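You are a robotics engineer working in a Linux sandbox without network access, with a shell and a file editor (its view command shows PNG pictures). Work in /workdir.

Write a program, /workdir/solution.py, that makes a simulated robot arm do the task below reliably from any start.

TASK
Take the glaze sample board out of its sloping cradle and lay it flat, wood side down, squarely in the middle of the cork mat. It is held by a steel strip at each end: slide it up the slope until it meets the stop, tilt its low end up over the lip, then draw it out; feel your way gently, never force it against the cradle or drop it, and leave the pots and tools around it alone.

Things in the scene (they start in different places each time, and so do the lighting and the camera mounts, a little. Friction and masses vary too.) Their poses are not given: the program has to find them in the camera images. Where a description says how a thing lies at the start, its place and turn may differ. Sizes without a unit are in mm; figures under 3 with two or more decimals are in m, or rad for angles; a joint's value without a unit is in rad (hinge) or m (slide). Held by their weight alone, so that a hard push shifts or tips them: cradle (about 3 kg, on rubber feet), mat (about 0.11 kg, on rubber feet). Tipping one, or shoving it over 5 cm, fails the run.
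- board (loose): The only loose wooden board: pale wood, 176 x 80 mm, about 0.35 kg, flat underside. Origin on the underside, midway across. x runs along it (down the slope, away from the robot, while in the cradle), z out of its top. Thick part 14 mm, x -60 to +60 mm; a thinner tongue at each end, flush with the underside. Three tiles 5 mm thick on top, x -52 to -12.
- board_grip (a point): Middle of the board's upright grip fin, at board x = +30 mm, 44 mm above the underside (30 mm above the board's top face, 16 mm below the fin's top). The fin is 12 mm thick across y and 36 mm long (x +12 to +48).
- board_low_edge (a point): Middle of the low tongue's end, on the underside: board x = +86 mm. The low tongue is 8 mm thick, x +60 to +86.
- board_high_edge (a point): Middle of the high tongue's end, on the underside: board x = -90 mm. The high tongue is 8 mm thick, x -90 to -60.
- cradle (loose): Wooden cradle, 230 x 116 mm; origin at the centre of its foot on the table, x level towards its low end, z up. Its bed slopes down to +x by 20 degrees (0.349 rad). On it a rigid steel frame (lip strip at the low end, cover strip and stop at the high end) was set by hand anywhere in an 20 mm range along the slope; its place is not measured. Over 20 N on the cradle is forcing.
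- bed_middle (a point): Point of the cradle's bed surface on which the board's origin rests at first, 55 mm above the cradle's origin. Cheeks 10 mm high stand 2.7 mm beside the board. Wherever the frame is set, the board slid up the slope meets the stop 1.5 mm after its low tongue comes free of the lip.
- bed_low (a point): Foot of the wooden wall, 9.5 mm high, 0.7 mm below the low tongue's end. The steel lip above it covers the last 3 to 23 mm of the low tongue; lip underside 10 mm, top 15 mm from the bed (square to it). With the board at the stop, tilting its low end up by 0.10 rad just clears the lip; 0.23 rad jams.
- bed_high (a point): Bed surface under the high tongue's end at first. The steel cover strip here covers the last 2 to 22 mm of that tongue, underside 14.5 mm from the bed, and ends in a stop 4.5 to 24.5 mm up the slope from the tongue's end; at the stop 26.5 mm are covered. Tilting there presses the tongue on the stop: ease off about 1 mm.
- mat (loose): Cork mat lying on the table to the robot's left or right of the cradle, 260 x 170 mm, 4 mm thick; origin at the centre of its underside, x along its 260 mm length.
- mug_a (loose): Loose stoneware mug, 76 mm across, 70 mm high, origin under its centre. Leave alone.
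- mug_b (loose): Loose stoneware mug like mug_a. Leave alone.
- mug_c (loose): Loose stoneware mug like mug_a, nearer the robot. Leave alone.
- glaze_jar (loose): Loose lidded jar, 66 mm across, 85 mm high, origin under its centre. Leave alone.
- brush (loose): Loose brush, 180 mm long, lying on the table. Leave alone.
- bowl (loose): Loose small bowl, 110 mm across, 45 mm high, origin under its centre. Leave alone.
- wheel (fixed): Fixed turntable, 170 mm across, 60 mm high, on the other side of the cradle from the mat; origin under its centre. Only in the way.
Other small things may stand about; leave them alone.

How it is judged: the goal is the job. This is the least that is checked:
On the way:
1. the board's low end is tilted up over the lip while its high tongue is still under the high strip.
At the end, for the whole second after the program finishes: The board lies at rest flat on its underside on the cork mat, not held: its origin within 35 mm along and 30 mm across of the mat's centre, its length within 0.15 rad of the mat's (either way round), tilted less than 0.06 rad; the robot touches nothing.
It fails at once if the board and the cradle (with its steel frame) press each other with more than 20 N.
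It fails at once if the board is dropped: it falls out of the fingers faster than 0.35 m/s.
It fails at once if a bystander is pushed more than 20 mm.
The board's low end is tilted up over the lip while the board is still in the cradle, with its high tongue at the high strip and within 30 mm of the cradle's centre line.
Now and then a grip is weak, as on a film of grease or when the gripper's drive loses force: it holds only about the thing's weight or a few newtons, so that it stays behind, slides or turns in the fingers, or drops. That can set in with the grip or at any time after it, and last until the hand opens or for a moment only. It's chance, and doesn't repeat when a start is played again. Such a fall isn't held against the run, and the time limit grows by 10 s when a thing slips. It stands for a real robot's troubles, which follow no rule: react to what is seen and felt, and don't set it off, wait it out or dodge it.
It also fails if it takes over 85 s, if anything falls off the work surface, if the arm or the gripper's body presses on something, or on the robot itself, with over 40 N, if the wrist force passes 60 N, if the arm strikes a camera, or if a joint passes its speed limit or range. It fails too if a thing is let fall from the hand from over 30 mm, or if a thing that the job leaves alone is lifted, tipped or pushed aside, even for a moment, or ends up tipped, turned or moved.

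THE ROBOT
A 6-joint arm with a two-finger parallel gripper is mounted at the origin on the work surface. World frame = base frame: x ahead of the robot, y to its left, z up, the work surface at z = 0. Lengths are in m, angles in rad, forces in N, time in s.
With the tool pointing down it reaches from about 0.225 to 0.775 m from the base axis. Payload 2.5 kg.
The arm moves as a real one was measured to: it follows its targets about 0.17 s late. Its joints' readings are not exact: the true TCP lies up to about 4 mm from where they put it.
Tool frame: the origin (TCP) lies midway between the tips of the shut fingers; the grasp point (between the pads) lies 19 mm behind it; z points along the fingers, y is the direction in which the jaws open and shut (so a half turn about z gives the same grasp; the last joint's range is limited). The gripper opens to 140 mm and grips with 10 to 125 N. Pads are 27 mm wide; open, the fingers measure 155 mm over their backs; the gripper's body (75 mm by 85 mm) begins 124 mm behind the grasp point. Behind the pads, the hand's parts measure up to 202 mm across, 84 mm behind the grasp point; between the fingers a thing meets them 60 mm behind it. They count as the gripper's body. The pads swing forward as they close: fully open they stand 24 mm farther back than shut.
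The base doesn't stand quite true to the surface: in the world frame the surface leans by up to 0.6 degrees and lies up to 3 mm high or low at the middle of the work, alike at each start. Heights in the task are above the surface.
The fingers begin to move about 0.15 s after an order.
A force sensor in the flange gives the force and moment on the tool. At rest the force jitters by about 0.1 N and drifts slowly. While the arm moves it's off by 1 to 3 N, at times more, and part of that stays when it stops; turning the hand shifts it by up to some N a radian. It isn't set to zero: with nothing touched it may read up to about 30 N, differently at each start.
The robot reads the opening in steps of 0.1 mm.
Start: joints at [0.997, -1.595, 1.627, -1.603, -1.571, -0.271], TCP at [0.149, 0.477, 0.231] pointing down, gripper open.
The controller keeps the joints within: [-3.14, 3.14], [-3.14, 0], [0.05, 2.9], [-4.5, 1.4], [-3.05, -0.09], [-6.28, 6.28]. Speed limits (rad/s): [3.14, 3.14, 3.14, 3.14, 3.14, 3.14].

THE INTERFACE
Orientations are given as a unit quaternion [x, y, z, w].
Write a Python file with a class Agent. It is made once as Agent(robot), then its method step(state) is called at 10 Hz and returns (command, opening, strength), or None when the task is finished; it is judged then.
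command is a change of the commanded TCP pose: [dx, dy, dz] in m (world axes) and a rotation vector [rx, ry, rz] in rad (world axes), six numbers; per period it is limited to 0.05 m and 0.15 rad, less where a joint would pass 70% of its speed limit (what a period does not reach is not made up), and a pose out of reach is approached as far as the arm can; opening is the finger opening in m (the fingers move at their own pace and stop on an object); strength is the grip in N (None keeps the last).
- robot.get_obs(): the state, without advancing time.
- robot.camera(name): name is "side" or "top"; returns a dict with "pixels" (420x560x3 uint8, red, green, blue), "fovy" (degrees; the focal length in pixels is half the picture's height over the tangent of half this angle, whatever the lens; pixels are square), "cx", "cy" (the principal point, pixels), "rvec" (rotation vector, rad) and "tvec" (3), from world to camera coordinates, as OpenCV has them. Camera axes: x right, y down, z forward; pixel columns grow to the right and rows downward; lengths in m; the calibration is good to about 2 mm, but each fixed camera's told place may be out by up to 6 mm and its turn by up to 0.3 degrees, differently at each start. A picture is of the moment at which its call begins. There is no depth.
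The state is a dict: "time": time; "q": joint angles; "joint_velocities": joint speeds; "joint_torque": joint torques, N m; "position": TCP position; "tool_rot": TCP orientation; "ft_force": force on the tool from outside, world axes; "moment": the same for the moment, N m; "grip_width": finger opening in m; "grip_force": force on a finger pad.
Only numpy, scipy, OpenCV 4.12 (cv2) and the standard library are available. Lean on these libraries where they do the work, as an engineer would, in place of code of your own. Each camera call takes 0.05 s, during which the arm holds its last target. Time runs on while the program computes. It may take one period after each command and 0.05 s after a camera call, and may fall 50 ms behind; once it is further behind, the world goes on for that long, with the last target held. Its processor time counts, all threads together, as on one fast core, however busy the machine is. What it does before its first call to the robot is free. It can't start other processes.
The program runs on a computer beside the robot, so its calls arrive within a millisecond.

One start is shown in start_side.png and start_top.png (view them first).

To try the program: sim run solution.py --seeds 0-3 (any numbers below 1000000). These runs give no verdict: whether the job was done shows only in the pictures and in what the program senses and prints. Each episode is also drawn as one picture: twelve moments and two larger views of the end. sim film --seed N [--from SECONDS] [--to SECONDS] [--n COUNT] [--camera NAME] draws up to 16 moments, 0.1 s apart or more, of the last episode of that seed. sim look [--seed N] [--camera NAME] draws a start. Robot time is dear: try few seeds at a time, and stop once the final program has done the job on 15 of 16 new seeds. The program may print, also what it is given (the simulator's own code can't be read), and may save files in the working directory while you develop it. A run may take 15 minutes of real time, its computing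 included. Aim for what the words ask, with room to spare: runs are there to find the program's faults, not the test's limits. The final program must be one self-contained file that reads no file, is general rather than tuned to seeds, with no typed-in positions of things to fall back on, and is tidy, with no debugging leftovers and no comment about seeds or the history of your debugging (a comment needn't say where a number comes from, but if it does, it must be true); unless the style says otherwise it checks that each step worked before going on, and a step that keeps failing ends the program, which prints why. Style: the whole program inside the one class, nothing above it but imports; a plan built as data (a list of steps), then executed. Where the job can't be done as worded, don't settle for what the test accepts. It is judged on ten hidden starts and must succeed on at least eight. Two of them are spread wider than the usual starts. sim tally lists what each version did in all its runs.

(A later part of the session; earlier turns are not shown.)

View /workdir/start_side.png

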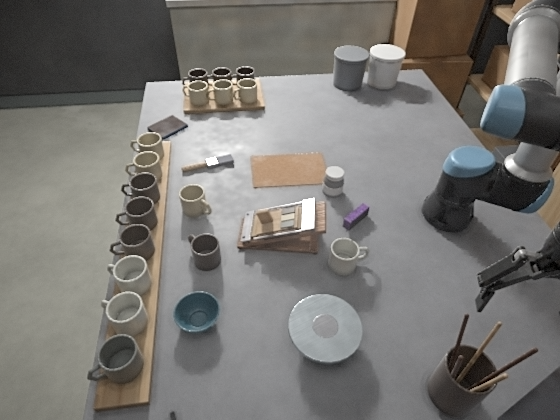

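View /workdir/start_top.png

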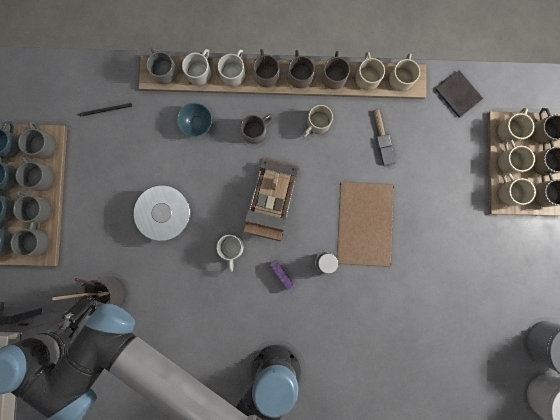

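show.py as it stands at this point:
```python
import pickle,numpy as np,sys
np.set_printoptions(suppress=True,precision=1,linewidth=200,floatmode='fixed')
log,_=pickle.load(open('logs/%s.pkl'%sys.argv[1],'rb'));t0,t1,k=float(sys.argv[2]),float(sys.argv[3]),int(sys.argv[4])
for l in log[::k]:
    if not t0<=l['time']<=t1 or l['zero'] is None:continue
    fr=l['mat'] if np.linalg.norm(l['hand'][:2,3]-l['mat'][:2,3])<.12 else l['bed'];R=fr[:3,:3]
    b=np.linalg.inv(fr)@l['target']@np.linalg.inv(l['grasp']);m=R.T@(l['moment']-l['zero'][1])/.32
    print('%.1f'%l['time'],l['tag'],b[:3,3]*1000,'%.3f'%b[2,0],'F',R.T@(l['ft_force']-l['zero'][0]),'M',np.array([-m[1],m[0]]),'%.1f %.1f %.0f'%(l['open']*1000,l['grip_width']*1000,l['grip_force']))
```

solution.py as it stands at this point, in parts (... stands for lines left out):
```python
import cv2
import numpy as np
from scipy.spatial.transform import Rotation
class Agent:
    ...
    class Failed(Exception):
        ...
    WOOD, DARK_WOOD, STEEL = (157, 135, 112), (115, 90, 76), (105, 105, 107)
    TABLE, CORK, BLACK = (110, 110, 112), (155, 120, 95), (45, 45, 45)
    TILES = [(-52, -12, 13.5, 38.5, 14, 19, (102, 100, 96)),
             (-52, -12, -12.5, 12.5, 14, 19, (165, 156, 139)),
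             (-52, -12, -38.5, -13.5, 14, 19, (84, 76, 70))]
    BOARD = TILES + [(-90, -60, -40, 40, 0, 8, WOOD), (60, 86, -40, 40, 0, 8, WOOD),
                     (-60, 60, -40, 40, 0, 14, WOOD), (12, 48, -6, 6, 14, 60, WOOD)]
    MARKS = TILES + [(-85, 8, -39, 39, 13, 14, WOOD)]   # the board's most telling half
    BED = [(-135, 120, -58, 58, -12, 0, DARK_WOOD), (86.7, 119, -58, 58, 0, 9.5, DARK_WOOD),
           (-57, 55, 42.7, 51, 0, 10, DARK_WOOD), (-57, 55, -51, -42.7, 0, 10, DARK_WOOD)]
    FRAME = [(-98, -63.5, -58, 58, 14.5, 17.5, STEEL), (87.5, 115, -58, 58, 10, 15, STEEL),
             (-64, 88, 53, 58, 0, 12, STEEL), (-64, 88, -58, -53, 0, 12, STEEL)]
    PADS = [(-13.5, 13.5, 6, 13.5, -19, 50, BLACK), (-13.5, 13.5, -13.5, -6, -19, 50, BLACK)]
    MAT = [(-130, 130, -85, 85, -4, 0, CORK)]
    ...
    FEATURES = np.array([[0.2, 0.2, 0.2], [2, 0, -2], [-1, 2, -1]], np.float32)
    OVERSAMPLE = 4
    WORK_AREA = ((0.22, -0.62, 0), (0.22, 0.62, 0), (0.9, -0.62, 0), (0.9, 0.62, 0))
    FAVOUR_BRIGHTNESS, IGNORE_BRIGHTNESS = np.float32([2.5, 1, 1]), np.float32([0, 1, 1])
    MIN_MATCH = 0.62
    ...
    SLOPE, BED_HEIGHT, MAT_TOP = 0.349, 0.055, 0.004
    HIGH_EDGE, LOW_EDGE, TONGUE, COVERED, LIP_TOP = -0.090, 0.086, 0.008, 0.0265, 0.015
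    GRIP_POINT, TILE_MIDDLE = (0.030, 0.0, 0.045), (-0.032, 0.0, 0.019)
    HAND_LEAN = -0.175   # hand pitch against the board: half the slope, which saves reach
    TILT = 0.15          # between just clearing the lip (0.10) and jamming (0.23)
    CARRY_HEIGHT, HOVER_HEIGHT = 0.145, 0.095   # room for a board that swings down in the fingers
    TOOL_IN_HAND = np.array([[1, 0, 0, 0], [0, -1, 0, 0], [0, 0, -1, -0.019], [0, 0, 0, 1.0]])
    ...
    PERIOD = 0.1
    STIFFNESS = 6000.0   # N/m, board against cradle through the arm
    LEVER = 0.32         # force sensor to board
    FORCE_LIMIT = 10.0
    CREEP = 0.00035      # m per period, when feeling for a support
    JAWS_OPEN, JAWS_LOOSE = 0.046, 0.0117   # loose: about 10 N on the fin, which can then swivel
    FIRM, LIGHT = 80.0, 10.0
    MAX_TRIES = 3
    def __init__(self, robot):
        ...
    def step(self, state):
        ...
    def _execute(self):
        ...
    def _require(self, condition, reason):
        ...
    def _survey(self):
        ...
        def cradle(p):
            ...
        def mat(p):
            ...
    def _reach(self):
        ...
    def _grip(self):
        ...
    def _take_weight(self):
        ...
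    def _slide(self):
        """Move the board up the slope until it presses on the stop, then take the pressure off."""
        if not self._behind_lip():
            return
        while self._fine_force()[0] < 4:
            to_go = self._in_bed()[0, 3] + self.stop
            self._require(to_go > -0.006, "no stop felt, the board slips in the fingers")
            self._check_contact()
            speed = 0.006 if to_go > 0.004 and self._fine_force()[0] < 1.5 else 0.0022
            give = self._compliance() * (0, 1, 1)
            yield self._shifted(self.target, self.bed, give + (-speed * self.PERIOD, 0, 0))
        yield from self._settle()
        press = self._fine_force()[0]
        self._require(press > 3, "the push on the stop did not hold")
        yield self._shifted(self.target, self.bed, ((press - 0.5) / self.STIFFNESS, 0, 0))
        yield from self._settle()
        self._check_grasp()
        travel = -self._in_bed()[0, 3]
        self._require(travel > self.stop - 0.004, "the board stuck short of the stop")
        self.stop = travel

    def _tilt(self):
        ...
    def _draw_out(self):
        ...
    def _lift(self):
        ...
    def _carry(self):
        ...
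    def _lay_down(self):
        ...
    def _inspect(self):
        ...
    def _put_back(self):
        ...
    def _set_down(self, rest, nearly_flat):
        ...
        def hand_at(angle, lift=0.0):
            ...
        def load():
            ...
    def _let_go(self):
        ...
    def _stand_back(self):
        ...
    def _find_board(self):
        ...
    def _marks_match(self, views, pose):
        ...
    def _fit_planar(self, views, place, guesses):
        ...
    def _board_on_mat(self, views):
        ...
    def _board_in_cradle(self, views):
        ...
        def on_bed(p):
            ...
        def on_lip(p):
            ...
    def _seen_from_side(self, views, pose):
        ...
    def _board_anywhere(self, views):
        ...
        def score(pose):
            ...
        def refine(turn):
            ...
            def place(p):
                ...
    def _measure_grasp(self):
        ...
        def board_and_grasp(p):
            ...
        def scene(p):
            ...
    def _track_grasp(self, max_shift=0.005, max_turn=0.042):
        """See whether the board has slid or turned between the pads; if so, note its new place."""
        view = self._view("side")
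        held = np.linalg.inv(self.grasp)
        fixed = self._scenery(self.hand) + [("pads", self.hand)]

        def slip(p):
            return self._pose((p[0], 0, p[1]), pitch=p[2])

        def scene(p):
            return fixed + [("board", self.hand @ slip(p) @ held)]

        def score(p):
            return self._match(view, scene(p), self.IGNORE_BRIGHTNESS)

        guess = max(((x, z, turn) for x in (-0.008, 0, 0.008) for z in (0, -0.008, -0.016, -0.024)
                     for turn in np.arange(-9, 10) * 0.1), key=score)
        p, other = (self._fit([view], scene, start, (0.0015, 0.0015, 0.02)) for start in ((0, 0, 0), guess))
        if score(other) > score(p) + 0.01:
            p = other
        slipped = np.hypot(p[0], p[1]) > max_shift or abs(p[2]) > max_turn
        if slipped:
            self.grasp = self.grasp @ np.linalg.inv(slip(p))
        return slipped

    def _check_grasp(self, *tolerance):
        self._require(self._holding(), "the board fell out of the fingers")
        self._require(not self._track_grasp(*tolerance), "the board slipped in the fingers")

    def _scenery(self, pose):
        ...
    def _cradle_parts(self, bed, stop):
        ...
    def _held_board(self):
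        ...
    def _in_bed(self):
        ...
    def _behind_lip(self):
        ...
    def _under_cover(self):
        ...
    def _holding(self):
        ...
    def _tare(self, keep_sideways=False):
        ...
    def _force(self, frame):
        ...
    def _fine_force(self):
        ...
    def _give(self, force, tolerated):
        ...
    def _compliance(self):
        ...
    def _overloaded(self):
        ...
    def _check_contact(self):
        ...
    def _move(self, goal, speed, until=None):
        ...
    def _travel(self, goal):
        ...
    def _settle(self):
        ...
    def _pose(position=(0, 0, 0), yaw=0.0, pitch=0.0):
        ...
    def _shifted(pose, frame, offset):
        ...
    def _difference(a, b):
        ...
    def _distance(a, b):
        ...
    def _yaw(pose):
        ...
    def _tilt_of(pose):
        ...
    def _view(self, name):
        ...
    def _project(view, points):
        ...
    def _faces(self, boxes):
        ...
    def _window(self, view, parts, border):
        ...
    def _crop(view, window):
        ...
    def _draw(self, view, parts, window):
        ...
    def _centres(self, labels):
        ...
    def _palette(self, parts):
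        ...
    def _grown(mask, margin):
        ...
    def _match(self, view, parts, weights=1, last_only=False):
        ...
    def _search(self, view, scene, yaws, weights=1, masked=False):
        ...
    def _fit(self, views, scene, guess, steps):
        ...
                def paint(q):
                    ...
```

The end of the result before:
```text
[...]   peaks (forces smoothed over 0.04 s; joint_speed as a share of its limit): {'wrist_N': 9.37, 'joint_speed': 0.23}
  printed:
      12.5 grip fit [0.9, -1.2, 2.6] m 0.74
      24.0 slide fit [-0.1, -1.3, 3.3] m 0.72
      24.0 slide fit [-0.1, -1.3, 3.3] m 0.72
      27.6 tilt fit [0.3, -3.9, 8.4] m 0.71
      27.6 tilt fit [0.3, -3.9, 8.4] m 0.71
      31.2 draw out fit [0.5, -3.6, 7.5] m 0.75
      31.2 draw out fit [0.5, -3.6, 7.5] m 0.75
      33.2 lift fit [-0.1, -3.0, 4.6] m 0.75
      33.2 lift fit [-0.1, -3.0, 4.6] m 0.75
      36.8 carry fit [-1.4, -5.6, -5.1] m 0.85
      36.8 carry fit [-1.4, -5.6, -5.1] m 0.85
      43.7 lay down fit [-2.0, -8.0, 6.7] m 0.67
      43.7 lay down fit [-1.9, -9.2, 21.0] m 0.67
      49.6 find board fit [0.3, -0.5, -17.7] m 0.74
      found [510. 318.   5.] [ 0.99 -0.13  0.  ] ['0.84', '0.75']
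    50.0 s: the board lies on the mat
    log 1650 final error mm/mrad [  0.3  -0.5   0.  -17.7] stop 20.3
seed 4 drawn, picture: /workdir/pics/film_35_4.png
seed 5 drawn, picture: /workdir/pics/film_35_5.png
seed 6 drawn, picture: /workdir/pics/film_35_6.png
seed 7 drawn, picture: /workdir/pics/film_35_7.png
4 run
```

```bash
cd /workdir; python3 show.py 1650 11 24.5 3; python3 show.py 1650 38.5 45 2; echo; python3 show.py 7251 35.5 42 2; sim tally
```

View /workdir/pics/film_35_7.png

```text
11.0 grip [-0.0  4.5 -0.0] 0.000 F [ 1.1  2.1 -0.2] M [0.2 2.1] 11.0 13.1 1
11.3 grip [-0.0  4.5 -0.0] 0.000 F [ 0.8 -2.0  0.4] M [-0.1 -1.5] 0.0 11.7 10
11.6 grip [-0.0  4.3 -0.0] 0.000 F [ 0.8 -2.0 -0.0] M [ 0.1 -1.5] 0.0 11.7 10
11.9 grip [-0.0  4.2 -0.0] 0.000 F [ 1.4 -0.3  2.2] M [ 0.7 -0.5] 0.0 9.7 79
12.2 grip [-0.0  4.2 -0.0] 0.000 F [ 1.4 -0.4  2.4] M [ 0.7 -0.3] 0.0 9.7 79
12.5 take weight [ 0.7 -1.2 -0.2] 0.000 F [0.0 0.0 0.0] M [-0.0  0.0] 0.0 9.7 79
12.9 take weight [ 0.7 -1.2  0.7] 0.000 F [ 0.4 -0.0 -2.3] M [-0.5 -0.1] 0.0 9.6 79
13.2 take weight [ 0.7 -1.2  0.8] 0.000 F [ 0.1  0.2 -4.2] M [-0.7  0.2] 0.0 11.3 23
13.5 slide [ 0.1 -1.2  0.8] 0.000 F [0.0 0.0 0.0] M [0.0 0.2] 0.0 11.3 23
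13.8 slide [-0.9 -1.1  0.8] 0.000 F [ 2.8 -0.6  0.5] M [2.5 0.4] 0.0 9.6 79
14.1 slide [-1.6 -1.1  0.8] 0.000 F [3.1 0.0 0.2] M [2.5 0.3] 0.0 9.6 79
14.4 slide [-2.3 -1.1  0.8] 0.000 F [ 2.6 -0.9  0.2] M [2.5 0.2] 0.0 9.6 79
14.7 slide [-2.9 -1.1  0.8] 0.000 F [ 2.4 -0.2 -0.2] M [2.4 0.2] 0.0 9.6 79
15.0 slide [-3.6 -1.1  0.8] 0.000 F [ 3.4 -1.1 -0.1] M [2.5 0.2] 0.0 9.6 79
15.3 slide [-4.2 -1.1  0.8] 0.000 F [ 2.8 -0.7 -0.1] M [2.5 0.2] 0.0 9.6 79
15.6 slide [-4.9 -1.1  0.8] 0.000 F [ 2.5 -0.8  0.2] M [2.4 0.2] 0.0 9.6 79
15.9 slide [-5.6 -1.1  0.8] 0.000 F [ 2.5 -0.0  0.0] M [2.4 0.2] 0.0 9.6 79
16.2 slide [-6.2 -1.1  0.8] 0.000 F [ 2.1 -0.4  0.1] M [2.3 0.2] 0.0 9.6 79
16.5 slide [-6.9 -1.1  0.8] 0.000 F [ 2.2 -0.4 -0.3] M [2.4 0.3] 0.0 9.6 79
16.8 slide [-7.5 -1.1  0.8] 0.000 F [ 2.7 -0.0 -0.4] M [2.4 0.2] 0.0 9.6 79
17.1 slide [-8.2 -1.1  0.8] 0.000 F [ 3.1 -0.6 -0.4] M [2.4 0.2] 0.0 9.6 79
17.4 slide [-8.9 -1.1  0.8] 0.000 F [ 2.5 -0.5 -0.5] M [2.3 0.2] 0.0 9.6 79
17.7 slide [-9.5 -1.1  0.8] 0.000 F [ 3.0 -0.3 -0.6] M [2.3 0.2] 0.0 9.6 79
18.0 slide [-10.2  -1.1   0.8] 0.000 F [ 2.7  0.1 -0.4] M [2.3 0.2] 0.0 9.6 79
18.3 slide [-10.8  -1.1   0.8] 0.000 F [ 2.3 -0.1 -0.2] M [2.3 0.2] 0.0 9.6 79
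18.6 slide [-11.5  -1.1   0.8] 0.000 F [ 2.2 -0.3 -0.3] M [2.3 0.2] 0.0 9.6 79
18.9 slide [-12.2  -1.1   0.8] 0.000 F [ 2.2 -0.4 -0.1] M [2.2 0.2] 0.0 9.6 79
19.2 slide [-12.8  -1.1   0.8] 0.000 F [ 2.7 -0.7 -0.2] M [2.2 0.2] 0.0 9.6 79
19.5 slide [-13.5  -1.1   0.8] 0.000 F [ 2.8 -0.5 -0.9] M [2.2 0.2] 0.0 9.6 79
19.8 slide [-14.1  -1.1   0.8] 0.000 F [ 2.7 -0.3 -0.7] M [2.2 0.3] 0.0 9.6 79
20.1 slide [-14.8  -1.1   0.8] 0.000 F [ 2.5  0.0 -0.8] M [2.2 0.2] 0.0 9.6 79
20.4 slide [-15.5  -1.1   0.8] 0.000 F [ 2.7  0.1 -0.8] M [2.2 0.2] 0.0 9.6 79
20.7 slide [-16.1  -1.1   0.8] 0.000 F [ 2.3 -0.1 -0.6] M [2.1 0.2] 0.0 9.6 79
21.0 slide [-16.8  -1.1   0.8] 0.000 F [ 2.4 -0.0 -0.5] M [2.2 0.2] 0.0 9.6 79
21.3 slide [-17.4  -1.1   0.8] 0.000 F [ 2.0 -0.4 -0.2] M [2.1 0.2] 0.0 9.6 79
21.6 slide [-18.1  -1.1   0.8] 0.000 F [ 2.1 -0.0 -0.3] M [2.1 0.2] 0.0 9.6 79
21.9 slide [-18.8  -1.1   0.8] 0.000 F [ 2.5 -0.1 -0.1] M [2.1 0.3] 0.0 9.6 79
22.2 slide [-19.4  -1.1   0.8] 0.000 F [ 2.3 -0.3 -0.8] M [2.1 0.3] 0.0 9.6 79
22.5 slide [-20.1  -1.1   0.8] 0.000 F [ 2.5 -0.6 -0.4] M [2.1 0.3] 0.0 9.6 79
22.8 slide [-20.7  -1.1   0.8] 0.000 F [ 2.6  0.1 -0.3] M [2.0 0.2] 0.0 9.6 79
23.1 slide [-21.2  -1.1   0.8] 0.000 F [ 4.2  0.3 -0.3] M [4.4 0.2] 0.0 9.6 79
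23.4 slide [-21.2  -1.1   0.8] 0.000 F [ 6.3 -0.4  0.2] M [6.0 0.1] 0.0 9.6 79
23.7 slide [-20.3  -1.1   0.8] 0.000 F [ 3.0 -0.3 -0.7] M [2.5 0.1] 0.0 9.6 79
24.0 tilt [-20.2  -1.1   1.3] 0.005 F [ 1.4 -0.1 -1.1] M [ 0.7 -0.0] 0.0 9.6 79
24.5 tilt [-20.1  -1.1   2.6] 0.020 F [ 0.8 -0.8 -1.3] M [0.6 0.2] 0.0 9.6 79
38.6 lay down [-0.0 -0.0 17.9] -0.000 F [ 0.7  0.3 -0.5] M [0.0 0.0] 0.0 9.6 79
38.8 lay down [-0.0 -0.0 11.4] -0.000 F [ 0.5 -0.2  0.4] M [-0.0  0.0] 0.0 9.6 79
39.0 lay down [-0.0 -0.0  9.0] -0.000 F [ 0.7  0.2 -0.6] M [ 0.0 -0.1] 0.0 9.6 79
39.2 lay down [-0.0 -0.0  9.0] -0.000 F [-0.1 -0.3  0.3] M [-0.0  0.0] 0.0 9.6 79
39.4 lay down [-0.0 -0.0  9.0] -0.000 F [-0.1 -0.3  0.1] M [-0.0  0.0] 0.0 9.6 79
39.6 lay down [-0.0 -0.0  8.3] -0.000 F [-0.5  0.3  0.0] M [-0.0 -0.0] 0.0 9.6 79
39.8 lay down [-0.0 -0.0  7.6] -0.000 F [-0.2 -0.3  0.2] M [0.0 0.0] 0.0 9.6 79
40.0 lay down [-0.0 -0.0  6.9] -0.000 F [-0.4  0.0  0.7] M [-0.0  0.0] 0.0 9.6 79
40.2 lay down [-0.0 -0.0  6.2] -0.000 F [0.3 0.2 0.5] M [ 0.1 -0.0] 0.0 9.6 79
40.4 lay down [-0.0 -0.0  5.5] -0.000 F [ 0.1 -0.3  0.1] M [ 0.0 -0.0] 0.0 9.6 79
40.6 lay down [-0.0 -0.0  4.8] -0.000 F [0.1 0.1 0.3] M [-0.0  0.0] 0.0 9.6 79
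40.8 lay down [-0.0 -0.0  4.1] -0.000 F [0.6 0.2 0.1] M [0.1 0.0] 0.0 9.6 79
41.0 lay down [-0.0 -0.0  3.4] -0.000 F [ 0.4  0.2 -0.1] M [ 0.0 -0.0] 0.0 9.6 79
41.2 lay down [-0.0 -0.0  2.7] -0.000 F [-0.0 -0.5  0.3] M [ 0.0 -0.0] 0.0 9.6 79
41.4 lay down [-0.0 -0.0  2.0] -0.000 F [-0.0 -0.5  0.5] M [ 0.0 -0.0] 0.0 9.6 79
41.6 lay down [-0.0 -0.0  1.3] -0.000 F [-0.6  0.0  0.3] M [-0.0  0.1] 0.0 9.6 79
41.8 lay down [-0.0 -0.0  0.6] -0.000 F [-0.4 -0.1 -0.2] M [-0.0 -0.0] 0.0 9.6 79
42.0 lay down [-0.0 -0.0 -0.1] -0.000 F [-0.5 -0.0 -0.6] M [-0.1 -0.0] 0.0 9.6 79
42.2 lay down [-0.0 -0.0 -0.8] -0.000 F [-0.1 -0.3 -0.6] M [-0.0 -0.0] 0.0 9.6 79
42.4 lay down [-0.0 -0.0 -1.5] -0.000 F [-0.7 -0.7 -0.3] M [-0.0 -0.1] 0.0 9.6 79
42.6 lay down [-0.0 -0.0 -2.2] -0.000 F [-0.3 -0.3  0.4] M [ 0.1 -0.1] 0.0 9.6 79
42.8 lay down [-0.0 -0.0 -2.6] -0.000 F [-3.2 -2.0  7.0] M [-2.0 -1.7] 11.7 9.6 79
43.0 lay down [-0.0 -0.0 -2.6] -0.000 F [-2.1 -1.2  6.1] M [-1.2 -1.3] 11.7 11.8 10
43.2 lay down [-0.0 -0.0 -2.2] -0.000 F [-3.3 -1.7  7.5] M [-1.7 -1.6] 11.7 11.8 8
43.4 lay down [-0.0 -0.0 -2.2] -0.000 F [-0.9 -0.5  3.6] M [-0.1 -0.5] 11.7 11.8 8
43.6 lay down [-0.0 -0.0 -2.2] -0.000 F [-0.5 -0.5  2.3] M [ 0.4 -0.2] 11.7 11.8 8
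44.2 let go [ -0.9  -0.0 -10.2] -0.007 F [-0.4 -0.1  2.2] M [ 0.4 -0.2] 12.0 11.8 8
44.4 let go [ -0.9  -0.0 -10.2] -0.007 F [-0.6 -0.5  2.6] M [ 0.4 -0.2] 13.0 12.0 1
44.6 let go [ -0.9  -0.0 -10.2] -0.007 F [-0.9  0.1  3.5] M [ 0.2 -0.1] 32.0 13.0 0
44.8 let go [ -0.9  -0.0 -10.2] -0.007 F [-0.9 -0.1  3.3] M [ 0.2 -0.1] 32.0 29.7 0
45.0 let go [-2.0 -0.0 -4.1] -0.007 F [-1.0 -0.2  2.9] M [ 0.2 -0.1] 32.0 32.0 0

35.5 lay down [-0.0 -0.0 11.4] -0.000 F [-0.6 -0.2 -0.3] M [-0.0 -0.0] 0.0 9.9 78
35.7 lay down [-0.0 -0.0  9.0] -0.000 F [-0.2  0.5 -0.5] M [-0.0  0.0] 0.0 9.9 78
35.9 lay down [-0.0 -0.0  9.0] -0.000 F [-0.4  0.1  0.4] M [-0.0  0.1] 0.0 9.9 78
36.1 lay down [-0.0 -0.0  9.0] -0.000 F [-0.4  0.5 -0.1] M [0.0 0.0] 0.0 9.9 78
36.3 lay down [-0.0 -0.0  8.3] -0.000 F [ 0.0  0.1 -0.5] M [0.0 0.1] 0.0 9.9 78
36.5 lay down [-0.0 -0.0  7.6] -0.000 F [ 0.0 -0.1 -0.5] M [-0.0 -0.0] 0.0 9.9 78
36.7 lay down [-0.0 -0.0  6.9] -0.000 F [ 0.3 -0.2 -0.6] M [0.1 0.0] 0.0 9.9 78
36.9 lay down [-0.0 -0.0  6.2] -0.000 F [ 0.5 -0.5 -0.9] M [0.1 0.0] 0.0 9.9 78
37.1 lay down [-0.0 -0.0  5.5] -0.000 F [ 0.4 -0.9 -1.1] M [ 0.0 -0.0] 0.0 9.9 78
37.3 lay down [-0.0 -0.0  4.8] -0.000 F [ 0.5 -0.4 -1.0] M [0.1 0.0] 0.0 9.9 78
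37.5 lay down [-0.0 -0.0  4.1] -0.000 F [ 0.3 -0.1 -0.9] M [ 0.1 -0.0] 0.0 9.9 78
37.7 lay down [-0.0 -0.0  3.4] -0.000 F [ 0.3  0.1 -1.1] M [ 0.1 -0.0] 0.0 9.9 78
37.9 lay down [-0.0 -0.0  2.7] -0.000 F [-0.0 -0.5 -1.6] M [ 0.1 -0.0] 0.0 9.9 78
38.1 lay down [-0.0 -0.0  2.0] -0.000 F [ 0.3 -1.0 -1.1] M [ 0.0 -0.0] 0.0 9.9 78
38.3 lay down [-0.0 -0.0  1.3] -0.000 F [ 0.2 -1.1 -1.0] M [ 0.1 -0.1] 0.0 9.9 78
38.5 lay down [-0.0 -0.0  0.6] -0.000 F [ 0.2 -1.0 -0.5] M [-0.0 -0.1] 0.0 9.9 78
38.7 lay down [-0.0 -0.0 -0.1] -0.000 F [ 0.5 -0.9 -0.8] M [ 0.0 -0.1] 0.0 9.9 78
38.9 lay down [-0.0 -0.0 -0.8] -0.000 F [ 0.0 -0.8 -1.3] M [-0.0  0.0] 0.0 9.9 78
39.1 lay down [-0.0 -0.0 -1.5] -0.000 F [ 0.5 -0.4 -0.9] M [0.1 0.0] 0.0 9.9 78
39.3 lay down [-0.0 -0.0 -2.2] -0.000 F [-0.5 -0.5 -0.7] M [0.0 0.0] 0.0 9.9 78
39.5 lay down [-0.0 -0.0 -2.9] -0.000 F [ 0.1 -0.6 -0.7] M [0.0 0.0] 0.0 9.9 78
39.7 lay down [-0.0 -0.0 -3.6] -0.000 F [ 0.1  0.4 -0.8] M [ 0.1 -0.0] 0.0 9.9 78
39.9 lay down [-0.0 -0.0 -4.3] -0.000 F [ 0.1 -0.3 -0.2] M [ 0.2 -0.0] 0.0 9.9 78
40.1 lay down [-0.0 -0.0 -4.7] -0.000 F [-3.4 -0.9  6.7] M [-2.4 -0.6] 11.7 9.9 79
40.3 lay down [-0.0 -0.0 -4.7] -0.000 F [-2.2 -1.0  6.1] M [-1.8 -0.6] 11.7 11.8 10
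40.5 lay down [-0.0 -0.0 -4.3] -0.000 F [-2.9 -0.7  7.4] M [-2.3 -0.7] 11.7 11.8 9
40.7 lay down [-0.0 -0.0 -4.3] -0.000 F [-0.6 -0.4  3.2] M [-0.4 -0.2] 11.7 11.8 8
40.9 lay down [-0.0 -0.0 -4.3] -0.000 F [0.4 0.1 2.3] M [0.2 0.0] 11.7 11.8 8
41.4 let go [-1.1 -0.0 -6.3] 0.002 F [ 0.1 -0.3  2.0] M [ 0.3 -0.0] 12.0 11.8 8
41.6 let go [-1.1 -0.0 -6.3] 0.002 F [ 0.4 -0.6  1.7] M [ 0.5 -0.0] 13.0 12.0 1
41.8 let go [-1.1 -0.0 -6.3] 0.002 F [ 0.2 -0.7  2.3] M [ 0.3 -0.0] 32.0 13.0 0
42.0 let go [-1.1 -0.0 -6.3] 0.002 F [-0.2 -0.7  2.9] M [ 0.3 -0.0] 32.0 29.7 0
version 1, grab.py: 2 runs, on seeds 0-1; peak wrist force 0 N, highest fall 0 mm, largest shift of a thing to be left alone 0 mm
version 2, grab.py: 24 runs, on seeds 0-23; peak wrist force 0 N, highest fall 0 mm, largest shift of a thing to be left alone 0 mm
version 3, exp.py: 1 runs, on seeds 2; peak wrist force 10 N, highest fall 0 mm, largest shift of a thing to be left alone 0 mm
version 4, dev.py: 4 runs, on seeds 0-3; peak wrist force 12 N, highest fall 0 mm, largest shift of a thing to be left alone 0 mm
version 5, dev.py: 4 runs, on seeds 4-7; peak wrist force 10 N, highest fall 0 mm, largest shift of a thing to be left alone 0 mm
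The program as it stands hasn't run.
```

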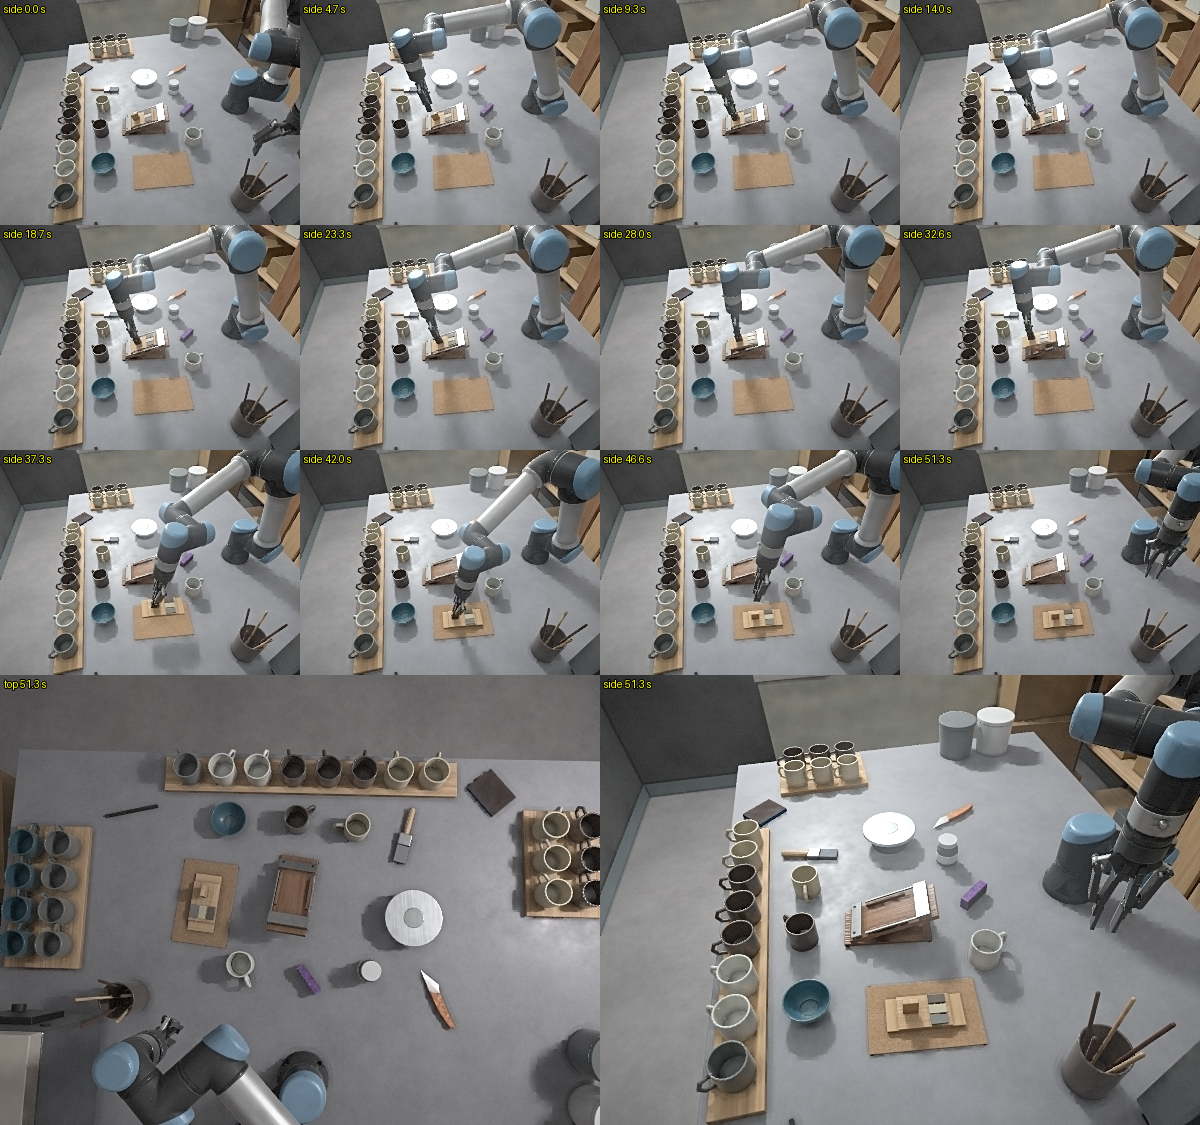

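```bash
cd /workdir; python3 - <<'E'
s=open('solution.py').read()
def rep(a,b):
    global s
    assert s.count(a)==1,a
    s=s.replace(a,b)
rep('''        while self._fine_force()[0] < 4:
''','''        drag = 0.0   # sliding friction stays level, whereas the stop's force climbs steeply
        while (rise := self._fine_force()[0] - drag) < 3.3:
            drag += np.clip(rise, -0.2, 0.2)
''')
rep("and self._fine_force()[0] < 1.5 else","and rise < 1 else")
rep("self._require(press > 3,","self._require(press > drag + 2,")
rep('''        self._require(not self._track_grasp(*tolerance)''','''        self._require(self.state["grip_force"] > self.FIRM / 2, "the grip has lost its force")
        self._require(not self._track_grasp(*tolerance)''')
rep("score(p) + 0.01:","score(p) + 0.025:")
open('solution.py','w').write(s)
w=open('wrap.txt').read()
w=w.replace("        r=super().step(st)\n","        if s.weak and s.weak>0 and st['time']<s.weak+.5: st=dict(st,grip_force=79.)\n        r=super().step(st)\n")
w=w.replace("    FAULT = None\n","    FAULT = None\n    FAULTS = None\n").replace("        if s.FAULT:","        if s.FAULT:")
open('wrap.txt','w').write(w)
E
cat > dev.sh <<'E'
#!/bin/bash
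# dev.sh seeds [fault]
cat solution.py wrap.txt | sed "s/FAULT = None/FAULT = ${2:-None}/" > dev_$1.py
sim run dev_$1.py --seeds $1 | grep -v 'survey fit' | uniq -w 200
rm dev_$1.py
E
./dev.sh 8 "('slide',0.3,99,0.0120)" > o1; ./dev.sh 9 "('tilt',1.5,99,0.0120)" >o2; ./dev.sh 10 "('draw out',1.2,99,0.01195)" >o3; ./dev.sh 11 "('carry',1.0,99,0.0119)" > o4; cat o1 o2 o3 o4
```

```text
seed 8: ran (64.88 s, 2.08 s of it while the program computed)
  peaks (forces smoothed over 0.04 s; joint_speed as a share of its limit): {'wrist_N': 8.27, 'joint_speed': 0.24}
  printed:
      12.4 grip fit [0.4, 0.4, -2.3] m 0.77
      FAULT at 13.8
    20.1 s: 'slide' failed: no stop felt, the board slips in the fingers
      20.8 _put_back fit [2.6, -2.0, 8.4] m 0.76
      20.8 _put_back fit [2.3, -1.7, -2.9] m 0.76
      25.6 _find_board fit [8.1, -25.2, -9.6] m 0.64
      25.6 _find_board fit [-17.5, -0.2, -14.2] m 0.86
      25.6 _find_board fit [-18.1, 2.0, 14.6] m 0.86
      found [490.  -5.  61.] [ 0.93  0.11 -0.34] ['0.79', '0.64']
      36.4 grip fit [0.2, 0.2, -0.4] m 0.76
      38.7 slide fit [0.3, -1.1, 12.5] m 0.76
      42.5 tilt fit [0.4, -3.2, 1.0] m 0.73
      46.2 draw out fit [1.1, -3.3, 2.5] m 0.76
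      48.0 lift fit [1.1, -1.5, -11.1] m 0.78
      52.1 carry fit [-3.0, 0.5, -9.2] m 0.79
      52.1 carry fit [-3.0, 0.5, -9.6] m 0.79
      57.4 lay down fit [-3.2, -0.6, 9.2] m 0.74
      57.4 lay down fit [-3.3, -10.8, 144.8] m 0.75
      63.2 find board fit [-2.9, -0.9, -16.8] m 0.77
      found [ 447. -377.    4.] [ 0.99 -0.14  0.  ] ['0.80', '0.72']
    63.6 s: the board lies on the mat
    log 257 final error mm/mrad [ -2.9  -0.9   0.  -16.8] stop 17.7
seed 8 drawn, picture: /workdir/pics/film_36_8.png
1 run
seed 9: ran (71.14 s, 2.74 s of it while the program computed)
  peaks (forces smoothed over 0.04 s; joint_speed as a share of its limit): {'wrist_N': 7.85, 'joint_speed': 0.27}
  printed:
      12.8 grip fit [1.3, -0.5, 6.2] m 0.78
      19.5 slide fit [0.4, -1.8, 22.9] m 0.77
      FAULT at 21.0333
      23.2 tilt fit [1.8, -20.9, 145.8] m 0.78
      23.2 tilt fit [1.7, -22.4, 174.2] m 0.79
    23.2 s: 'tilt' failed: the board slipped in the fingers
      24.2 _put_back fit [0.7, -1.5, 32.0] m 0.79
      29.2 _find_board fit [-4.3, -12.4, 85.2] m 0.65
      29.2 _find_board fit [-18.4, -0.3, -15.9] m 0.85
      29.2 _find_board fit [-21.5, 3.0, 9.1] m 0.84
      found [608.  39.  64.] [ 0.93 -0.16 -0.34] ['0.77', '0.76']
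      40.5 grip fit [0.2, 0.3, -0.4] m 0.77
      43.4 slide fit [0.3, -1.3, 21.6] m 0.77
      47.0 tilt fit [0.9, -2.0, 2.8] m 0.75
      50.7 draw out fit [1.0, -2.3, 16.0] m 0.78
      52.5 lift fit [0.4, -1.4, 0.7] m 0.80
      56.2 carry fit [1.5, 2.2, -7.0] m 0.87
      63.6 lay down fit [1.5, -0.7, 27.7] m 0.75
      63.6 lay down fit [2.1, -4.8, 83.3] m 0.75
      69.4 find board fit [1.7, 4.0, 44.0] m 0.83
      found [573. 333.   7.] [ 1.  -0.1  0. ] ['0.87', '0.78']
    69.8 s: the board lies on the mat
    log 2888 final error mm/mrad [ 1.7  4.   0.  44. ] stop 19.8
seed 9 drawn, picture: /workdir/pics/film_37_9.png
1 run
seed 10: ran (71.06 s, 2.41 s of it while the program computed)
  peaks (forces smoothed over 0.04 s; joint_speed as a share of its limit): {'wrist_N': 7.44, 'joint_speed': 0.24}
  printed:
      12.5 grip fit [0.6, -0.2, 0.2] m 0.76
      19.4 slide fit [-0.9, -1.2, 28.2] m 0.76
      23.1 tilt fit [-0.9, -1.0, 10.8] m 0.72
      FAULT at 24.35
      26.8 draw out fit [0.9, -10.7, 49.3] m 0.76
      26.8 draw out fit [0.8, -10.9, 48.4] m 0.76
    26.8 s: 'draw out' failed: the board slipped in the fingers
      27.7 _put_back fit [-0.1, -0.1, -0.5] m 0.76
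      33.7 _put_back fit [-0.5, 12.0, 5.8] m 0.75
      33.7 _put_back fit [-7.0, 7.0, -145.5] m 0.68
      38.7 _find_board fit [26.4, -29.8, -23.5] m 0.62
      38.7 _find_board fit [16.4, -3.8, -34.7] m 0.70
      38.7 _find_board fit [16.7, -0.5, -2.1] m 0.86
      found [543.   3.  59.] [ 0.95 -0.18 -0.24] ['0.84', '0.49']
      49.6 grip fit [-0.6, 1.1, -0.4] m 0.76
      52.2 lift fit [-0.8, -0.6, 3.8] m 0.72
      56.3 carry fit [-0.5, -1.5, -8.4] m 0.86
      63.4 lay down fit [-0.8, -4.3, 13.3] m 0.67
      63.4 lay down fit [8.8, -21.5, 826.2] m 0.70
      69.4 find board fit [2.5, -0.0, -21.5] m 0.77
      found [452. 362.   4.] [ 0.99 -0.1   0.  ] ['0.86', '0.80']
    69.8 s: the board lies on the mat
    log 2178 final error mm/mrad [  2.5  -0.    0.  -21.5] stop 19.4
seed 10 drawn, picture: /workdir/pics/film_38_10.png
1 run
seed 11: stopped at 82.18 s: the arm or the gripper's body pressed on something with over 40 N (arm wrist1 on mug_c_c3) (82.18 s, 2.59 s of it while the program computed)
  peaks (forces smoothed over 0.04 s; joint_speed as a share of its limit): {'wrist_N': 12.38, 'joint_speed': 0.57}
  printed:
      12.9 grip fit [0.9, -2.1, 1.6] m 0.75
    20.2 s: 'slide' failed: no stop felt, the board slips in the fingers
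      20.9 _put_back fit [-7.0, -3.8, 73.2] m 0.61
      20.9 _put_back fit [19.4, -3.7, -13.7] m 0.75
      25.8 _find_board fit [5.1, -22.3, -161.6] m 0.63
      25.8 _find_board fit [0.7, -2.6, -12.3] m 0.84
      25.8 _find_board fit [1.2, 0.7, 21.9] m 0.79
      found [ 551. -105.   56.] [ 0.91 -0.23 -0.34] ['0.81', '0.75']
      36.9 grip fit [0.2, 0.2, -0.1] m 0.75
      43.0 slide fit [-0.6, -0.6, -4.1] m 0.74
      46.7 tilt fit [-0.7, -0.7, -15.0] m 0.71
      50.3 draw out fit [0.3, -1.4, 0.7] m 0.74
      52.1 lift fit [-0.2, -0.0, -5.8] m 0.78
      FAULT at 53.125
      55.9 carry fit [7.6, 23.6, -157.3] m 0.71
      55.9 carry fit [1.3, 14.7, -821.2] m 0.75
      73.2 lay down fit [-13.0, 0.7, -196.6] m 0.62
      73.2 lay down fit [-14.4, 19.2, -762.7] m 0.70
    73.2 s: 'lay down' failed: the board did not come to lie flat
      79.5 carry fit [0.2, -10.9, 47.5] m 0.73
      79.5 carry fit [5.5, 3.9, -846.2] m 0.81
seed 11 drawn, picture: /workdir/pics/film_39_11.png
1 run
```

```bash
cd /workdir; sim film --seed 11 --from 53 --to 82 --n 16; ls -t logs | head -1; K=$(ls -t logs | head -1 | cut -d. -f1); python3 show.py $K 12 21 4;  python3 show.py $K 52 74 4
```

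```text
picture: /workdir/pics/part_0_11.png
4525.pkl
12.3 grip [0.0 5.1 0.0] -0.000 F [ 1.3 -1.1 -0.3] M [ 0.5 -0.9] 0.0 11.7 10
12.7 grip [0.0 5.1 0.0] -0.000 F [ 1.2 -0.3 -0.3] M [ 0.6 -0.4] 0.0 11.7 10
13.2 take weight [ 0.9 -2.0  0.7] -0.000 F [ 0.3 -0.1 -1.3] M [ 0.1 -0.0] 0.0 11.7 10
13.6 take weight [ 0.9 -2.0  1.1] -0.000 F [-0.5  0.3 -1.4] M [-0.6  0.2] 0.0 11.7 10
14.0 slide [-0.3 -2.0  1.1] -0.000 F [0.9 0.2 0.1] M [0.5 0.2] 0.0 11.7 10
14.4 slide [-2.7 -2.0  1.1] -0.000 F [0.7 0.7 1.4] M [1.1 0.0] 0.0 11.7 10
14.8 slide [-5.1 -2.0  1.1] -0.000 F [0.3 0.3 2.3] M [1.1 0.0] 0.0 11.7 10
15.2 slide [-7.5 -2.0  1.1] -0.000 F [0.4 0.2 2.2] M [ 1.1 -0.1] 0.0 11.7 10
15.6 slide [-9.9 -2.0  1.1] -0.000 F [ 0.8 -0.1  1.8] M [ 1.1 -0.1] 0.0 11.7 10
16.0 slide [-11.2  -2.0   1.1] -0.000 F [ 0.9 -0.1  2.2] M [ 1.1 -0.1] 0.0 11.7 10
16.4 slide [-12.1  -2.0   1.1] -0.000 F [1.5 0.4 1.7] M [ 1.1 -0.2] 0.0 11.7 10
16.8 slide [-13.0  -2.0   1.1] -0.000 F [ 0.6 -0.1  1.1] M [ 1.0 -0.2] 0.0 11.7 10
17.2 slide [-13.8  -2.0   1.1] -0.000 F [ 1.2 -0.6  1.5] M [ 1.1 -0.1] 0.0 11.7 10
17.6 slide [-14.7  -2.0   1.1] -0.000 F [ 1.6 -0.4  0.7] M [ 1.0 -0.2] 0.0 11.7 10
18.0 slide [-15.6  -2.0   1.1] -0.000 F [1.8 0.1 0.8] M [ 1.0 -0.2] 0.0 11.7 10
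18.4 slide [-16.5  -2.0   1.1] -0.000 F [ 2.2 -0.2  1.4] M [ 1.0 -0.2] 0.0 11.7 10
18.8 slide [-17.4  -2.0   1.1] -0.000 F [1.3 0.4 1.4] M [ 1.0 -0.2] 0.0 11.7 10
19.2 slide [-18.2  -2.0   1.1] -0.000 F [1.0 0.3 1.0] M [ 1.0 -0.2] 0.0 11.7 10
19.6 slide [-19.1  -2.0   1.1] -0.000 F [1.4 0.1 1.3] M [ 1.0 -0.2] 0.0 11.7 10
20.0 slide [-20.0  -2.0   1.1] -0.000 F [ 1.4 -0.7  1.4] M [ 1.0 -0.3] 0.0 11.7 10
20.4 _put_back [-19.8  -2.1   1.1] 0.000 F [-0.3  0.2  1.9] M [-0.5 -0.0] 0.0 11.7 10
20.8 _put_back [-19.8  -2.1   1.1] 0.000 F [-0.4  0.5  1.8] M [-0.8  0.1] 0.0 11.7 10
52.1 carry [13.5 -2.4 50.9] 0.164 F [-0.2 -0.3 -1.1] M [ 0.0 -0.1] 0.0 9.8 78
52.7 carry [-0.8 -2.4 90.2] 0.328 F [ 0.5 -0.9 -0.2] M [-0.7 -0.0] 0.0 9.8 78
53.1 carry [-7.4 15.0 92.1] 0.342 F [-0.2 -1.3 -0.7] M [-1.8 -0.3] 0.0 9.8 78
53.5 carry [-27.2  78.7  86.0] 0.341 F [ 2.4 -6.0  8.7] M [ 5.2 -5.5] 0.0 12.0 79
53.9 carry [-53.8 165.2  77.8] 0.339 F [-0.7  3.7 -1.7] M [-3.1  4.4] 0.0 12.0 79
54.3 carry [-79.4 248.4  70.0] 0.336 F [-2.8 -0.7  2.1] M [-1.6 -0.2] 0.0 11.9 79
54.7 carry [  0.5  -8.4 144.9] -0.000 F [-0.4 -1.1  3.2] M [-1.6  0.3] 0.0 11.9 79
55.1 carry [ -0.0  -0.0 127.4] -0.000 F [-0.4 -0.6  3.3] M [-1.6  0.3] 0.0 11.9 79
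55.5 carry [-0.0 -0.0 95.0] -0.000 F [-0.3 -0.9  3.4] M [-1.7  0.1] 0.0 11.9 79
55.9 lay down [ 40.5   0.0 101.9] 0.732 F [0.0 0.0 0.0] M [-0.0  0.0] 0.0 11.9 79
56.7 lay down [26.6  0.0 96.5] 0.732 F [ 0.4 -0.5  1.2] M [ 0.0 -0.1] 0.0 11.9 79
57.1 lay down [ 3.2 -0.0 87.3] 0.732 F [ 0.2 -1.0  0.2] M [-0.0 -0.1] 0.0 11.9 79
57.5 lay down [-18.9   0.0  78.7] 0.732 F [-0.3 -0.9  0.6] M [-0.0 -0.0] 0.0 11.9 79
57.9 lay down [-28.7  -0.0  74.9] 0.732 F [ 0.1 -0.2  0.1] M [-0.1 -0.1] 0.0 11.9 79
58.3 lay down [-28.7  -0.0  74.9] 0.732 F [ 0.5 -0.1 -0.3] M [-0.0 -0.0] 0.0 11.9 79
58.7 lay down [-28.7  -0.0  73.5] 0.732 F [-0.0 -0.5  0.7] M [0.0 0.0] 0.0 11.9 79
59.1 lay down [-28.7  -0.0  72.1] 0.732 F [-0.6 -0.6  0.8] M [0.0 0.0] 0.0 11.9 79
59.5 lay down [-28.7  -0.0  70.7] 0.732 F [-0.9 -0.6  0.5] M [-0.0  0.0] 0.0 11.9 79
59.9 lay down [-28.7  -0.0  69.3] 0.732 F [-0.9 -0.1  0.3] M [0.0 0.0] 0.0 11.9 79
60.3 lay down [-28.7  -0.0  67.9] 0.732 F [-1.0  0.1  0.7] M [0.0 0.0] 0.0 11.9 79
60.7 lay down [-28.7  -0.0  66.5] 0.732 F [-1.1 -0.4  0.3] M [ 0.0 -0.0] 0.0 11.9 79
61.1 lay down [-28.7  -0.0  65.8] 0.732 F [-1.1  0.0  0.6] M [0.0 0.1] 11.7 11.9 79
61.5 lay down [-24.6   0.0  63.7] 0.732 F [-1.2  0.0  0.4] M [-0.1 -0.0] 11.7 11.9 79
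61.9 lay down [-16.6   0.0  59.0] 0.732 F [-1.4 -0.3  0.5] M [0.0 0.0] 11.7 11.9 79
62.3 lay down [-9.1  0.0 53.8] 0.732 F [-1.2  0.4 -0.1] M [ 0.0 -0.0] 11.7 11.9 79
62.7 lay down [-2.0 -0.0 47.9] 0.732 F [-0.7 -0.2  0.2] M [ 0.0 -0.0] 11.7 11.9 79
63.1 lay down [ 4.6  0.0 41.5] 0.732 F [-1.5  0.0 -0.1] M [0.0 0.0] 11.7 11.9 79
63.5 lay down [10.7  0.0 34.6] 0.732 F [-1.3  0.4  0.5] M [ 0.0 -0.1] 11.7 11.9 79
63.9 lay down [16.2  0.0 27.2] 0.732 F [-1.3 -1.1  0.9] M [-0.0 -0.0] 11.7 11.9 79
64.3 lay down [21.1  0.0 19.4] 0.732 F [-1.2 -0.1  0.9] M [0.0 0.0] 11.7 11.9 79
64.7 lay down [25.4 -0.0 11.2] 0.732 F [-2.5  0.1  0.6] M [0.1 0.0] 11.7 11.9 79
65.1 lay down [26.8  0.0  8.2] 0.732 F [-1.7 -0.4  0.5] M [0.1 0.0] 11.7 11.9 79
65.5 lay down [27.3 -0.0  6.9] 0.732 F [-1.4 -1.1  0.9] M [0.0 0.0] 11.7 11.9 79
65.9 lay down [27.8  0.0  5.7] 0.732 F [-1.1 -0.7  1.0] M [0.1 0.0] 11.7 11.9 79
66.3 lay down [28.3  0.0  4.5] 0.732 F [-1.9 -0.0  1.0] M [0.1 0.0] 11.7 11.9 79
66.7 lay down [28.8  0.0  3.2] 0.732 F [-1.6 -0.4  1.0] M [ 0.0 -0.0] 11.7 11.9 79
67.1 lay down [29.3 -0.0  2.0] 0.732 F [-1.4  0.2  1.0] M [-0.0  0.0] 11.7 11.9 79
67.5 lay down [29.7 -0.0  0.7] 0.732 F [-1.5 -0.7  0.7] M [ 0.1 -0.0] 11.7 11.9 79
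67.9 lay down [30.2 -0.0 -0.6] 0.732 F [-0.4 -0.5  0.8] M [0.1 0.0] 11.7 11.9 79
68.3 lay down [30.6 -0.0 -1.9] 0.732 F [-0.9  0.2  0.7] M [ 0.0 -0.0] 11.7 11.9 79
68.7 lay down [31.0 -0.0 -3.1] 0.732 F [-0.9  0.1  0.6] M [ 0.0 -0.0] 11.7 11.9 79
69.1 lay down [31.0 -0.0 -4.5] 0.732 F [-0.5 -0.5  1.0] M [0.0 0.0] 11.7 11.9 79
69.5 lay down [31.0 -0.0 -5.9] 0.732 F [-0.6 -0.5  0.4] M [-0.0  0.0] 11.7 11.9 79
69.9 lay down [31.0 -0.0 -7.3] 0.732 F [-1.2 -0.5  1.2] M [ 0.0 -0.0] 11.7 11.9 79
70.3 lay down [31.0 -0.0 -8.7] 0.732 F [-0.5 -1.0  1.1] M [0.0 0.0] 11.7 11.9 79
70.7 lay down [ 31.0  -0.0 -10.1] 0.732 F [-0.8 -0.5  1.2] M [0.0 0.0] 11.7 11.9 79
71.1 lay down [ 31.0  -0.0 -11.5] 0.732 F [-1.2 -0.4  1.5] M [0.0 0.0] 11.7 11.9 79
71.5 lay down [ 31.0  -0.0 -12.9] 0.732 F [-1.1 -0.6  1.1] M [ 0.0 -0.0] 11.7 11.9 79
71.9 lay down [ 31.0  -0.0 -14.3] 0.732 F [-0.8 -0.5  1.2] M [ 0.0 -0.0] 11.7 11.9 79
72.3 lay down [ 31.0  -0.0 -15.7] 0.732 F [-0.9 -0.9  0.7] M [0.0 0.0] 11.7 11.9 79
72.7 lay down [ 31.0  -0.0 -16.4] 0.732 F [-5.2 -1.3  9.2] M [-3.1 -0.8] 11.7 11.9 79
73.1 lay down [ 31.0  -0.0 -16.4] 0.732 F [-5.9 -1.3 10.5] M [-3.7 -1.0] 11.7 11.9 79
73.9 carry [-36.2  -0.8  19.5] 1.000 F [ 2.7 -0.0  5.1] M [ 1.2 -0.1] 0.0 11.9 79
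```

```bash
cd /workdir; python3 - <<'E'
import pickle,numpy as np,cv2
from solution import Agent
log,sh=pickle.load(open('/workdir/logs/4525.pkl','rb'));row=[]
for t,g,n,c,h in [x for x in sh if x[0]>50]:
    class R: camera=staticmethod(lambda n:c)
    a=Agent(R);u=a._project(a._view('side'),h[:3,3]).astype(int)
    row.append(cv2.resize(c['pixels'][u[1]-50:u[1]+50,u[0]-50:u[0]+70],None,fx=4,fy=4,interpolation=cv2.INTER_CUBIC));print(t,g)
row+=[row[0]*0]*(6-len(row))
cv2.imwrite('/workdir/z.png',np.vstack([np.hstack(row[:3]),np.hstack(row[3:6])])[...,::-1])
E
```

View /workdir/z.png

View /workdir/pics/part_0_11.png

```text
50.325 draw out
52.1167 lift
55.925 carry
73.2333 lay down
```

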